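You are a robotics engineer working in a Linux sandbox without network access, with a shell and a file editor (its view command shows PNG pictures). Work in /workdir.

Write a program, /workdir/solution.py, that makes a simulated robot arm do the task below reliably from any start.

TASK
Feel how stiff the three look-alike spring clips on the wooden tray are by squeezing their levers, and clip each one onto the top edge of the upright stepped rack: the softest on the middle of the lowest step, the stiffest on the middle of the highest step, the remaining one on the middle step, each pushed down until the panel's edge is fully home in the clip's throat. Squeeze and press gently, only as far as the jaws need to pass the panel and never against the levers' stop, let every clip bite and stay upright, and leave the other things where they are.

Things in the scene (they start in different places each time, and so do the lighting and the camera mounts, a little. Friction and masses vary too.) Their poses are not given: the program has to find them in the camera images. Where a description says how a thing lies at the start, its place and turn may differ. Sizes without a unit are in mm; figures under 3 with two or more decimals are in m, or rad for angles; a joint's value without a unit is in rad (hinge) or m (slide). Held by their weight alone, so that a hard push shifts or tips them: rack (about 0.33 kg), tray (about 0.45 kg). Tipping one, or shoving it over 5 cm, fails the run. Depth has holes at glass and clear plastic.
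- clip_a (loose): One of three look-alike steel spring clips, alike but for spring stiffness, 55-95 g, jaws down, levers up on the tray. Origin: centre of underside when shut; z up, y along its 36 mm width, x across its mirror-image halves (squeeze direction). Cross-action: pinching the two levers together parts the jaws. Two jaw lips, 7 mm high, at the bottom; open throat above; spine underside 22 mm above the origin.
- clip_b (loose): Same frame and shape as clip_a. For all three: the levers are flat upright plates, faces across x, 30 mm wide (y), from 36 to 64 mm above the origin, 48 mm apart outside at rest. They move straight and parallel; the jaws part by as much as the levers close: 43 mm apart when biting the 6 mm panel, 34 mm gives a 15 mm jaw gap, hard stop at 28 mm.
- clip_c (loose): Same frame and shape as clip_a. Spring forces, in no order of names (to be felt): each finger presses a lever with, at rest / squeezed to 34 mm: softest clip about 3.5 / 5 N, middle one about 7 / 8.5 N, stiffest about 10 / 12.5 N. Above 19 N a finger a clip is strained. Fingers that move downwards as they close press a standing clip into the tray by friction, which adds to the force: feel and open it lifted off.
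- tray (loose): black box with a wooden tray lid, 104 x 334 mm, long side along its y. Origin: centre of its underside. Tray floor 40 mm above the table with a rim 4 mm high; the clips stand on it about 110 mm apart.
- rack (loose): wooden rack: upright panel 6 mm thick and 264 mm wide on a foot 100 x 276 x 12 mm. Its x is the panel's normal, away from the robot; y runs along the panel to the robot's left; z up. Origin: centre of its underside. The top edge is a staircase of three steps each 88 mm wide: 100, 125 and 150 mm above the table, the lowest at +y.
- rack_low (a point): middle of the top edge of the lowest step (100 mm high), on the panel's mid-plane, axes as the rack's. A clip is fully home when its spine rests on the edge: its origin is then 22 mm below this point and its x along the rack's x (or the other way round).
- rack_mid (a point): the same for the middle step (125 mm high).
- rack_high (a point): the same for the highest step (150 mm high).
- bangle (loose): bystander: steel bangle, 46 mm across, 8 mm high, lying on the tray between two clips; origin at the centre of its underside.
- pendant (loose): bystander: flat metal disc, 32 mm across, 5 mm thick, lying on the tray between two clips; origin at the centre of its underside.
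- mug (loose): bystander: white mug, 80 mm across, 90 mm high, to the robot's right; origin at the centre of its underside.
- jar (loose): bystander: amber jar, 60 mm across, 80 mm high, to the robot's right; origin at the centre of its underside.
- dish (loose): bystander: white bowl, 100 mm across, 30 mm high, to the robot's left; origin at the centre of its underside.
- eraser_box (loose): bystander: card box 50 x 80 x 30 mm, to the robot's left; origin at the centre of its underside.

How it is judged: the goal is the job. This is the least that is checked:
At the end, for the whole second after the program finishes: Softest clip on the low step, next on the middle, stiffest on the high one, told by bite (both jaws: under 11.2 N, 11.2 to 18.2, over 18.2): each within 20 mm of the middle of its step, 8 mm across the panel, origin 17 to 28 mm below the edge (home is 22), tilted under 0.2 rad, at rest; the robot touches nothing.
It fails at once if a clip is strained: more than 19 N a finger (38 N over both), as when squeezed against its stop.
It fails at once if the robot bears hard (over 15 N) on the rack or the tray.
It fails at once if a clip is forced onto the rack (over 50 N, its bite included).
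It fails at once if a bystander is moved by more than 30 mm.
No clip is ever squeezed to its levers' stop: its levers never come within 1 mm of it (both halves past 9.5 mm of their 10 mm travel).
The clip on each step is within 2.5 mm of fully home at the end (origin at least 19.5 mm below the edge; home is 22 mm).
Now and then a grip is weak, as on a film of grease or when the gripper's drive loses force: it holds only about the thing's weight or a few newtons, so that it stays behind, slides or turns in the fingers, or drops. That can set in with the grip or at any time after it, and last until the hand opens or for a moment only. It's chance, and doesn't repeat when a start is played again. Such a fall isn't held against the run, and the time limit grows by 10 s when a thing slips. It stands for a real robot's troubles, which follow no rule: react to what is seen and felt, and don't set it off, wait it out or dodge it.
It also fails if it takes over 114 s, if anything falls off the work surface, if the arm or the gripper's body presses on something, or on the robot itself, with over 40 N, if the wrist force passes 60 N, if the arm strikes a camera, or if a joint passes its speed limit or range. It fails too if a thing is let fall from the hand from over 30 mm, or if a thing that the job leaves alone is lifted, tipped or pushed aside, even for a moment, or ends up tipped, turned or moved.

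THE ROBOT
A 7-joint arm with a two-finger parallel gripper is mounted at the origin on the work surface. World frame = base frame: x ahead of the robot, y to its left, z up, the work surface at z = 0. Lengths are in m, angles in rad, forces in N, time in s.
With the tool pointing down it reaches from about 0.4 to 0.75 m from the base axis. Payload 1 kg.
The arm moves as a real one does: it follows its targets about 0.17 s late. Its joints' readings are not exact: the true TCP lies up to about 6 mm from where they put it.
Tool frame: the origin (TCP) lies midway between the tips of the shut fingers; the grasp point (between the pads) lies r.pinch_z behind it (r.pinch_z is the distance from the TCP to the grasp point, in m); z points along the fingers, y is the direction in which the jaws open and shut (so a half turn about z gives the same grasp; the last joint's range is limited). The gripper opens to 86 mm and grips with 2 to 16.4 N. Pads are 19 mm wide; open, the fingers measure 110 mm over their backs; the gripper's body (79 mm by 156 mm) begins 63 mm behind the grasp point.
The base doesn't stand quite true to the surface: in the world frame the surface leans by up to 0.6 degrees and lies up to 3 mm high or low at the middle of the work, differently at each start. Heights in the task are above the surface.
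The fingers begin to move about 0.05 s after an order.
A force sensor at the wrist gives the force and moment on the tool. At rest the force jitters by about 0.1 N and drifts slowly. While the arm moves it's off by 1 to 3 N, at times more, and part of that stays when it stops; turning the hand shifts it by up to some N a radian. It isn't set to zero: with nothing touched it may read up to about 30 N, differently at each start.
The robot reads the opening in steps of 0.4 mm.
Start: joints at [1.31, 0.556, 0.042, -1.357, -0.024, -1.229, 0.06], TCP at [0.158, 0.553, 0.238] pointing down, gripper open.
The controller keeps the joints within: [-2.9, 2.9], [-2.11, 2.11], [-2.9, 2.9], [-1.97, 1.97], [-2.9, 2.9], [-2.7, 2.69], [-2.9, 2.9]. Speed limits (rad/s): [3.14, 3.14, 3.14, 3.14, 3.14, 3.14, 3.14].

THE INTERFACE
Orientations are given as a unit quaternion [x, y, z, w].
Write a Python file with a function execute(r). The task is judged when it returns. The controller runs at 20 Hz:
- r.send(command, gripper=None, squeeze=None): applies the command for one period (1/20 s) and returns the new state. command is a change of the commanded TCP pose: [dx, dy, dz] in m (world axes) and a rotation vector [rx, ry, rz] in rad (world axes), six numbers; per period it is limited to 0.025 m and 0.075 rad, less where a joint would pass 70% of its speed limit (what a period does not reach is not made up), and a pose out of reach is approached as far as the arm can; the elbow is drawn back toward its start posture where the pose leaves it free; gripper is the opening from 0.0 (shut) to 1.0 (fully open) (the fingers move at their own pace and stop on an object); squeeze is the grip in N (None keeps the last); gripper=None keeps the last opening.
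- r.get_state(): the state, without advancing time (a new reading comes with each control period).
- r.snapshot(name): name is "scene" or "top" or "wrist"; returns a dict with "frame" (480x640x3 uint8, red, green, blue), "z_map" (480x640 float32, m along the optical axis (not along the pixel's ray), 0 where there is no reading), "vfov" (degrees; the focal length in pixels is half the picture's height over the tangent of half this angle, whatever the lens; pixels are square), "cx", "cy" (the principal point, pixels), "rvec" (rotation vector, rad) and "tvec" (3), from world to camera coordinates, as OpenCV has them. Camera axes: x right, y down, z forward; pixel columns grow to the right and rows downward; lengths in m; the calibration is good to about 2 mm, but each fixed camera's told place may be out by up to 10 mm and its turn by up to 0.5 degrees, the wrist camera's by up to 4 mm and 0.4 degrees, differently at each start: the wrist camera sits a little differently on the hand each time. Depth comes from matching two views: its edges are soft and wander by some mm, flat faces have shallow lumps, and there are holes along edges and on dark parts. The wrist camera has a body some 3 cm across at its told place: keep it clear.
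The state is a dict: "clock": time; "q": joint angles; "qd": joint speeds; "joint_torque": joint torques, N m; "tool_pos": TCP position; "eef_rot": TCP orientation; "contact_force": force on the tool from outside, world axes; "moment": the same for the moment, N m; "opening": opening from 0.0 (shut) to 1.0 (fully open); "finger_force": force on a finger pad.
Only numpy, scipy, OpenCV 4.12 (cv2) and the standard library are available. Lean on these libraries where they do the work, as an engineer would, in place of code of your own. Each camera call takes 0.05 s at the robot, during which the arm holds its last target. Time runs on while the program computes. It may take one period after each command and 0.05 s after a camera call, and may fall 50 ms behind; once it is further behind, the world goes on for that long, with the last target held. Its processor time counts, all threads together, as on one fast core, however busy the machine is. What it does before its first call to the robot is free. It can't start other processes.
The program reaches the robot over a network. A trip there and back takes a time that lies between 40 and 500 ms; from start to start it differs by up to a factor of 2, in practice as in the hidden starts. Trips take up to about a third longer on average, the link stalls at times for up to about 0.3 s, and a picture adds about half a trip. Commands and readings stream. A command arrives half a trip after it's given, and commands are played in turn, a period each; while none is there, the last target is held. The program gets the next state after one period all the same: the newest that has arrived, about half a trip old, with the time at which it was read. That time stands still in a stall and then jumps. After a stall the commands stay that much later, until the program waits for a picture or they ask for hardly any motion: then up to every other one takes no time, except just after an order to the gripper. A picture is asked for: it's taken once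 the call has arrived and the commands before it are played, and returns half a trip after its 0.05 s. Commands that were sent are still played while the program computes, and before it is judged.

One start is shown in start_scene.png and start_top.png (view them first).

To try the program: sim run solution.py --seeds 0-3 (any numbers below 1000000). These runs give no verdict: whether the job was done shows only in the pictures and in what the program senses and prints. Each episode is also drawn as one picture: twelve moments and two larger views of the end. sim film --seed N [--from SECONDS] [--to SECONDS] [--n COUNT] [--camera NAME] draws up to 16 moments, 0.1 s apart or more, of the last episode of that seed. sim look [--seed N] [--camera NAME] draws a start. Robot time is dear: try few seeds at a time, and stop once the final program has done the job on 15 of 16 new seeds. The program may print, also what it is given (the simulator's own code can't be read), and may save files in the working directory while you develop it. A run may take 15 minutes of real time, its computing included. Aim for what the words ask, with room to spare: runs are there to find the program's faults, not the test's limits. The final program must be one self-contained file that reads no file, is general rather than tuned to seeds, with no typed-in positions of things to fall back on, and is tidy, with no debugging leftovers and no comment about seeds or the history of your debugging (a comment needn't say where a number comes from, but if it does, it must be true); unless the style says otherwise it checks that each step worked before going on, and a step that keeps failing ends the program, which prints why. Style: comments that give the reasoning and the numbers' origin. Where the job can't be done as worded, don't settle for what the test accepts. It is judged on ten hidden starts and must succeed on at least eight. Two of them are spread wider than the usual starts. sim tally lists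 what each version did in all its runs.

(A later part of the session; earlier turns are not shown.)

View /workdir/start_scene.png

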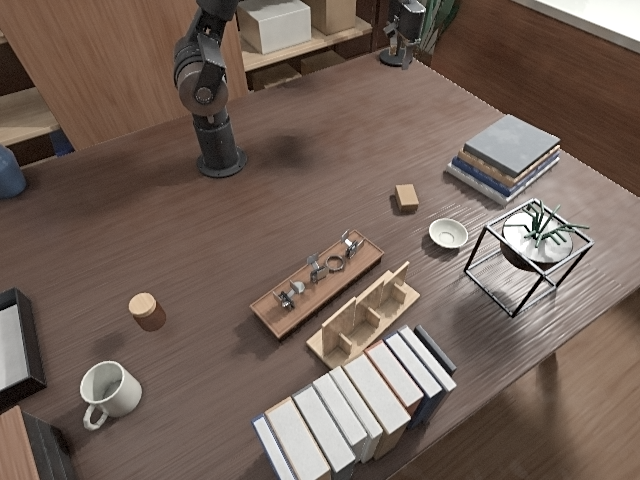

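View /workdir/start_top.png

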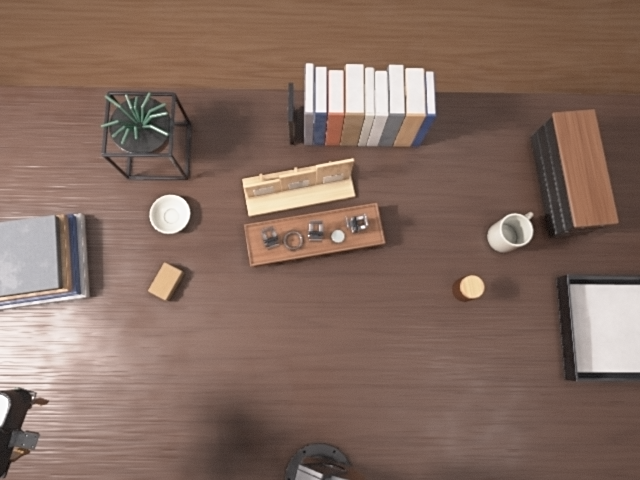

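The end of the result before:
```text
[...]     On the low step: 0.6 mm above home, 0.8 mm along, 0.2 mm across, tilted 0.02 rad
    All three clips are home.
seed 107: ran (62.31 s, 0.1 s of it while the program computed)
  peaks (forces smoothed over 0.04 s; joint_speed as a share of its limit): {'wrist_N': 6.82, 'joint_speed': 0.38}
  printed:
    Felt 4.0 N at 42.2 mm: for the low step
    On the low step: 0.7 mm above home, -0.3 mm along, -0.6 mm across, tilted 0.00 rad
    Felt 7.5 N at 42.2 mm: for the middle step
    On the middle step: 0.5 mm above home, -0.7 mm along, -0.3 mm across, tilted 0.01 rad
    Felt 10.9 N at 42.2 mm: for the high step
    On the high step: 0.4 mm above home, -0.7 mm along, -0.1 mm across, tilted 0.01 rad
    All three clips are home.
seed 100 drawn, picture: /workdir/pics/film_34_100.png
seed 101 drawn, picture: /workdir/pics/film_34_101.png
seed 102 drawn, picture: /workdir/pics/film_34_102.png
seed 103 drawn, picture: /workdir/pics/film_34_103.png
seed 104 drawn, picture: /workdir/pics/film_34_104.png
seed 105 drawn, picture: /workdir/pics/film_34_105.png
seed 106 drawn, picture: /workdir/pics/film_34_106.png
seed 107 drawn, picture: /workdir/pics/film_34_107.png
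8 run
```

```bash
cd /workdir; sim run solution.py --seeds 108-115 | grep -v Felt
```

```text
seed 108: ran (56.24 s)
  peaks (forces smoothed over 0.04 s; joint_speed as a share of its limit): {'wrist_N': 6.5, 'joint_speed': 0.23}
  printed:
    On the low step: 0.8 mm above home, -1.0 mm along, 0.7 mm across, tilted 0.00 rad
    On the middle step: 0.3 mm above home, 0.2 mm along, 0.8 mm across, tilted 0.00 rad
    On the high step: 0.6 mm above home, -1.4 mm along, 0.2 mm across, tilted 0.02 rad
    All three clips are home.
seed 109: ran (59.63 s, 0.05 s of it while the program computed)
  peaks (forces smoothed over 0.04 s; joint_speed as a share of its limit): {'wrist_N': 6.56, 'joint_speed': 0.3}
  printed:
    On the middle step: 0.6 mm above home, -1.1 mm along, 0.5 mm across, tilted 0.00 rad
    On the low step: 0.8 mm above home, -2.1 mm along, 0.6 mm across, tilted 0.02 rad
    On the high step: 0.6 mm above home, 0.7 mm along, 0.2 mm across, tilted 0.02 rad
    All three clips are home.
seed 110: ran (59.38 s, 0.16 s of it while the program computed)
  peaks (forces smoothed over 0.04 s; joint_speed as a share of its limit): {'wrist_N': 5.94, 'joint_speed': 0.28}
  printed:
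    On the high step: 0.7 mm above home, -0.8 mm along, 0.4 mm across, tilted 0.00 rad
    On the middle step: 0.3 mm above home, -1.0 mm along, 0.8 mm across, tilted 0.01 rad
    On the low step: 0.6 mm above home, -0.2 mm along, 0.6 mm across, tilted 0.02 rad
    All three clips are home.
seed 111: ran (60.59 s, 0.1 s of it while the program computed)
  peaks (forces smoothed over 0.04 s; joint_speed as a share of its limit): {'wrist_N': 7.56, 'joint_speed': 0.28}
  printed:
    On the high step: 0.8 mm above home, -1.2 mm along, 0.2 mm across, tilted 0.01 rad
    On the middle step: 0.6 mm above home, -1.4 mm along, 0.1 mm across, tilted 0.02 rad
    On the low step: 0.9 mm above home, -0.4 mm along, 0.3 mm across, tilted 0.01 rad
    All three clips are home.
seed 112: ran (64.78 s, 0.05 s of it while the program computed)
  peaks (forces smoothed over 0.04 s; joint_speed as a share of its limit): {'wrist_N': 7.43, 'joint_speed': 0.31}
  printed:
    On the middle step: 0.5 mm above home, -0.7 mm along, 0.1 mm across, tilted 0.00 rad
    On the high step: 0.5 mm above home, -0.0 mm along, -0.1 mm across, tilted 0.01 rad
    On the low step: 0.6 mm above home, -0.7 mm along, 0.1 mm across, tilted 0.01 rad
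    All three clips are home.
seed 113: ran (69.08 s, 0.27 s of it while the program computed)
  peaks (forces smoothed over 0.04 s; joint_speed as a share of its limit): {'wrist_N': 6.79, 'joint_speed': 0.36}
  printed:
    On the middle step: 0.5 mm above home, 0.1 mm along, 0.8 mm across, tilted 0.02 rad
    On the low step: 0.4 mm above home, 0.3 mm along, 0.5 mm across, tilted 0.03 rad
    On the high step: 0.5 mm above home, -0.1 mm along, 0.5 mm across, tilted 0.01 rad
    All three clips are home.
seed 114: ran (63.72 s, 0.05 s of it while the program computed)
  peaks (forces smoothed over 0.04 s; joint_speed as a share of its limit): {'wrist_N': 6.77, 'joint_speed': 0.35}
  printed:
    On the high step: 1.1 mm above home, 0.0 mm along, 0.2 mm across, tilted 0.01 rad
    On the middle step: 0.7 mm above home, 0.2 mm along, -0.1 mm across, tilted 0.01 rad
    On the low step: 1.2 mm above home, 0.6 mm along, -0.3 mm across, tilted 0.00 rad
    All three clips are home.
seed 115: ran (59.97 s, 0.06 s of it while the program computed)
  peaks (forces smoothed over 0.04 s; joint_speed as a share of its limit): {'wrist_N': 6.96, 'joint_speed': 0.23}
  printed:
    On the low step: 0.7 mm above home, -0.1 mm along, 0.4 mm across, tilted 0.02 rad
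    On the high step: 0.5 mm above home, 0.1 mm along, 0.5 mm across, tilted 0.02 rad
    On the middle step: 0.6 mm above home, -0.0 mm along, 0.3 mm across, tilted 0.01 rad
    All three clips are home.
seed 108 drawn, picture: /workdir/pics/film_42_108.png
seed 109 drawn, picture: /workdir/pics/film_42_109.png
seed 110 drawn, picture: /workdir/pics/film_42_110.png
seed 111 drawn, picture: /workdir/pics/film_42_111.png
seed 112 drawn, picture: /workdir/pics/film_42_112.png
seed 113 drawn, picture: /workdir/pics/film_42_113.png
seed 114 drawn, picture: /workdir/pics/film_42_114.png
seed 115 drawn, picture: /workdir/pics/film_42_115.png
8 run
```

```bash
cd /workdir; for s in $(seq 100 115); do p=$(sim look --seed $s --camera top | sed 's/picture: //'); cp $p dev/st_$s.png; done; python3 - <<'E'
import cv2,glob,numpy as np
W=[];T=[]
for s in range(100,116):
    im=cv2.imread(glob.glob(f'pics/film_*_{s}.png')[0]);w=cv2.resize(im[675:,:600],(440,330),interpolation=cv2.INTER_AREA);cv2.putText(w,str(s),(5,35),0,.7,(0,0,255),2);W.append(w)
    e=im[675:,600:];b=cv2.resize(cv2.imread(f'dev/st_{s}.png')[:480,:640],(600,450),interpolation=cv2.INTER_AREA)
    ge,gb=[cv2.cvtColor(x,cv2.COLOR_BGR2GRAY) for x in(e,b)];T.append(np.dstack([ge,ge,gb])[110:330,100:540])
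g=lambda L:np.vstack([np.hstack(L[i:i+4]) for i in range(0,16,4)])
cv2.imwrite('dev/a.png',g(W));cv2.imwrite('dev/b.png',g(T))
E
sim tally | tail -8
```

View /workdir/dev/a.png

View /workdir/dev/b.png

```text
version 6, dev/t.py: 2 runs, on seeds 13-14; peak wrist force 8 N, highest fall 0 mm, largest shift of a thing to be left alone 0 mm
version 7, dev/t.py: 2 runs, on seeds 15-16; peak wrist force 7 N, highest fall 0 mm, largest shift of a thing to be left alone 0 mm
version 8, dev/t.py: 1 runs, on seeds 17; peak wrist force 6 N, highest fall 89 mm, largest shift of a thing to be left alone 0 mm
version 9, dev/t.py: 1 runs, on seeds 10; peak wrist force 6 N, highest fall 0 mm, largest shift of a thing to be left alone 0 mm
version 10, dev/p3.py: 1 runs, on seeds 0; peak wrist force 1 N, highest fall 0 mm, largest shift of a thing to be left alone 0 mm
version 11, dev/t.py: 1 runs, on seeds 11; peak wrist force 15 N, highest fall 0 mm, largest shift of a thing to be left alone 0 mm
version 12, dev/t.py: 1 runs, on seeds 11; peak wrist force 6 N, highest fall 0 mm, largest shift of a thing to be left alone 0 mm
version 13, solution.py as it stands: 16 runs, on seeds 100-115; peak wrist force 8 N, highest fall 0 mm, largest shift of a thing to be left alone 0 mm
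```

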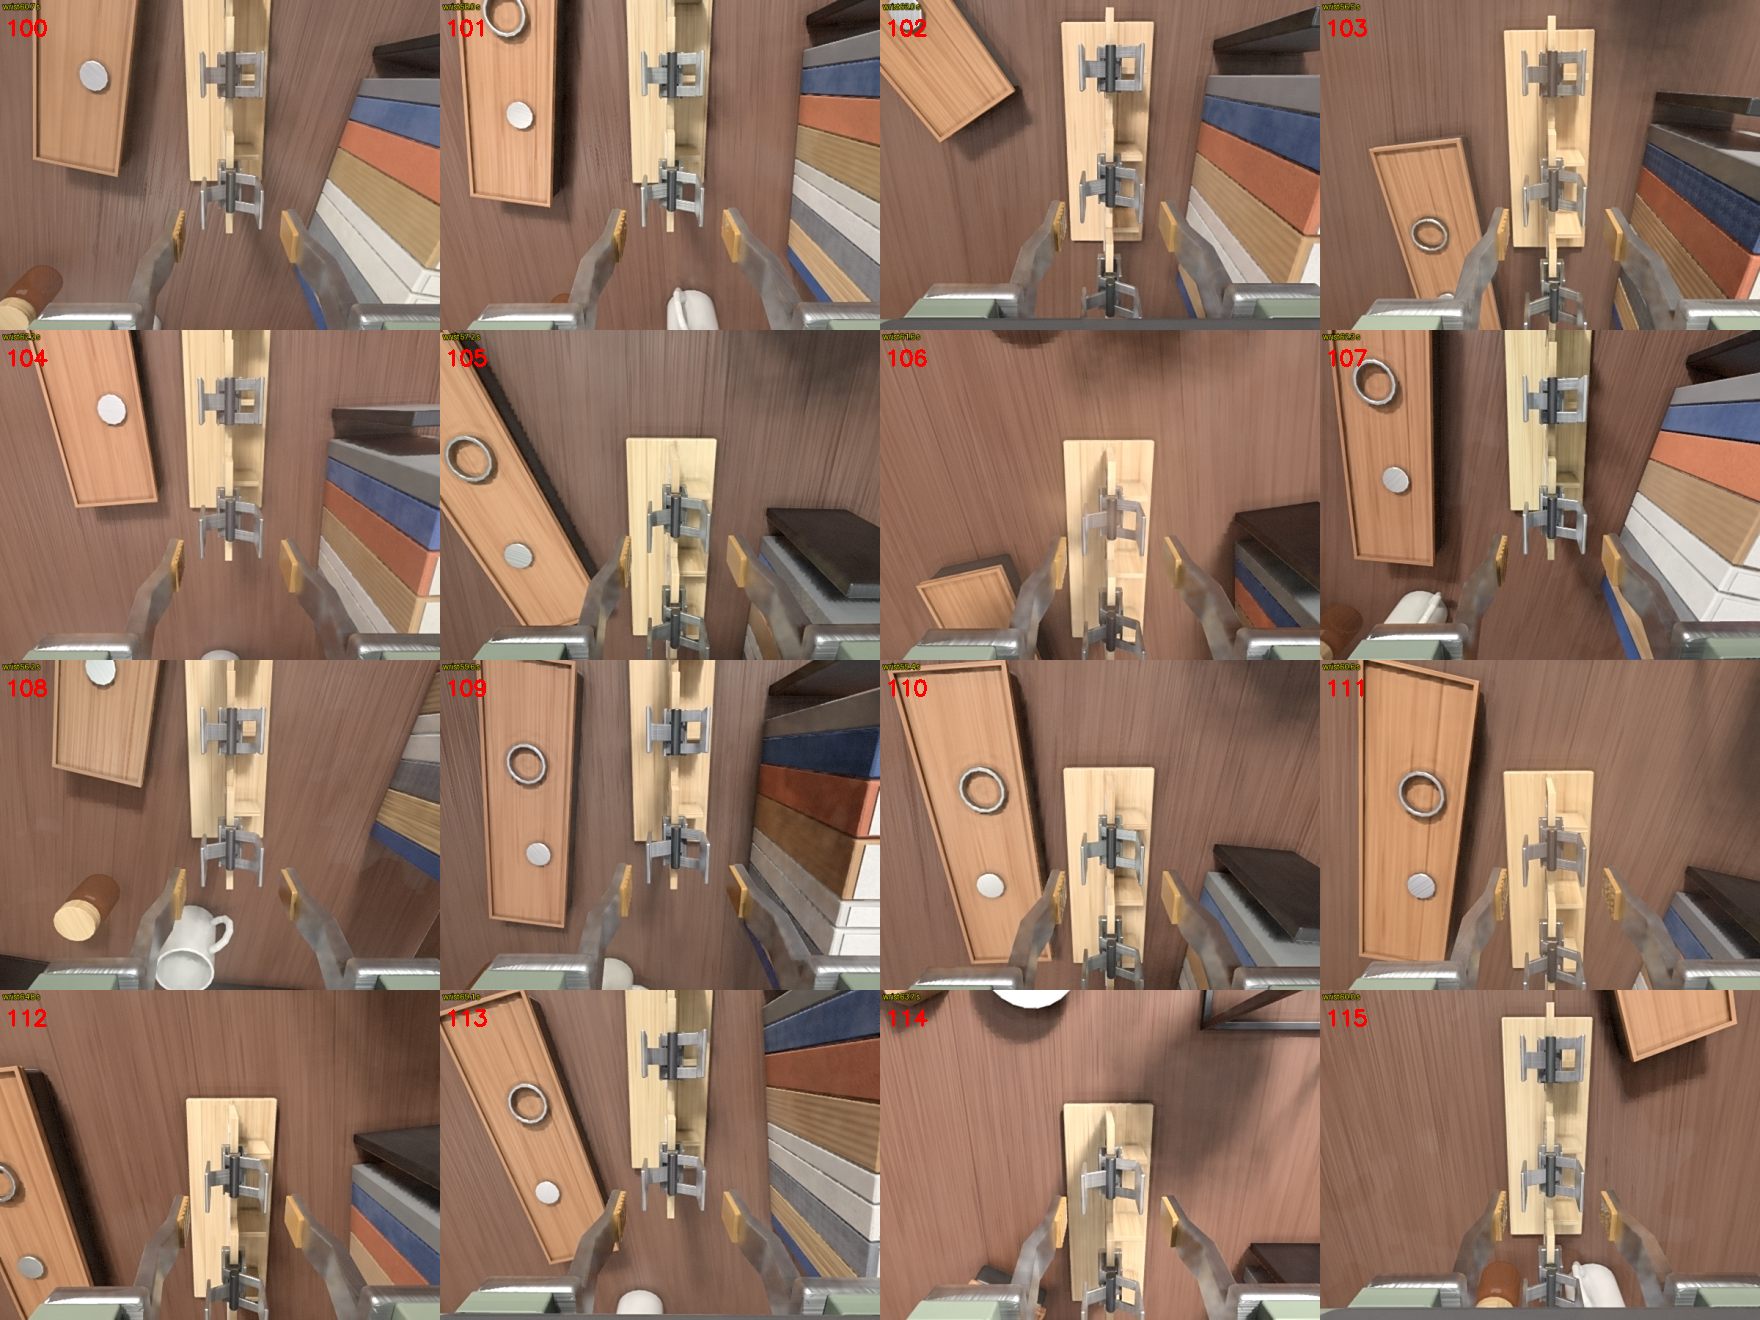

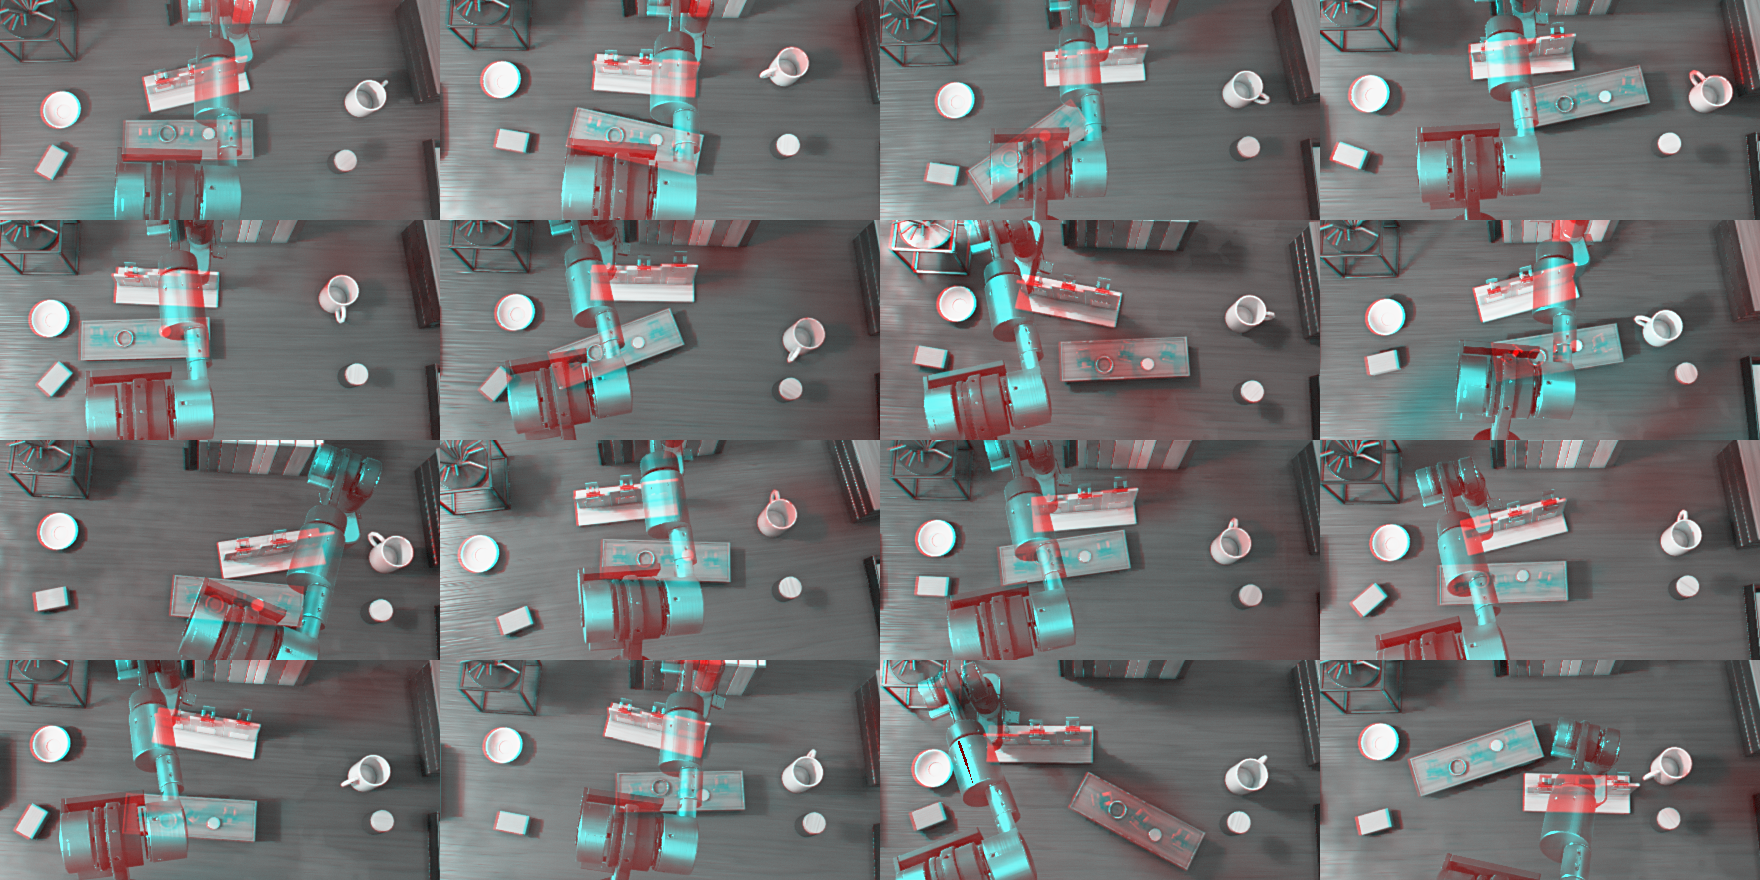

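```bash
cd /workdir; for s in $(seq 200 295); do p=$(sim look --seed $s --camera top | sed 's/picture: //'); mv $p dev/st_$s.png; done; python3 - <<'E'
import cv2,numpy as np
for n,b in(('a',200),('b',248)):
    T=[]
    for s in range(b,b+48):
        w=cv2.resize(cv2.imread(f'dev/st_{s}.png')[110:370,120:540],(315,195),interpolation=cv2.INTER_AREA);cv2.putText(w,str(s),(5,185),0,.6,(0,255,255),2);T.append(w)
    cv2.imwrite(f'dev/{n}.png',np.vstack([np.hstack(T[i:i+6]) for i in range(0,48,6)]))
E
```

View /workdir/dev/a.png

View /workdir/dev/b.png

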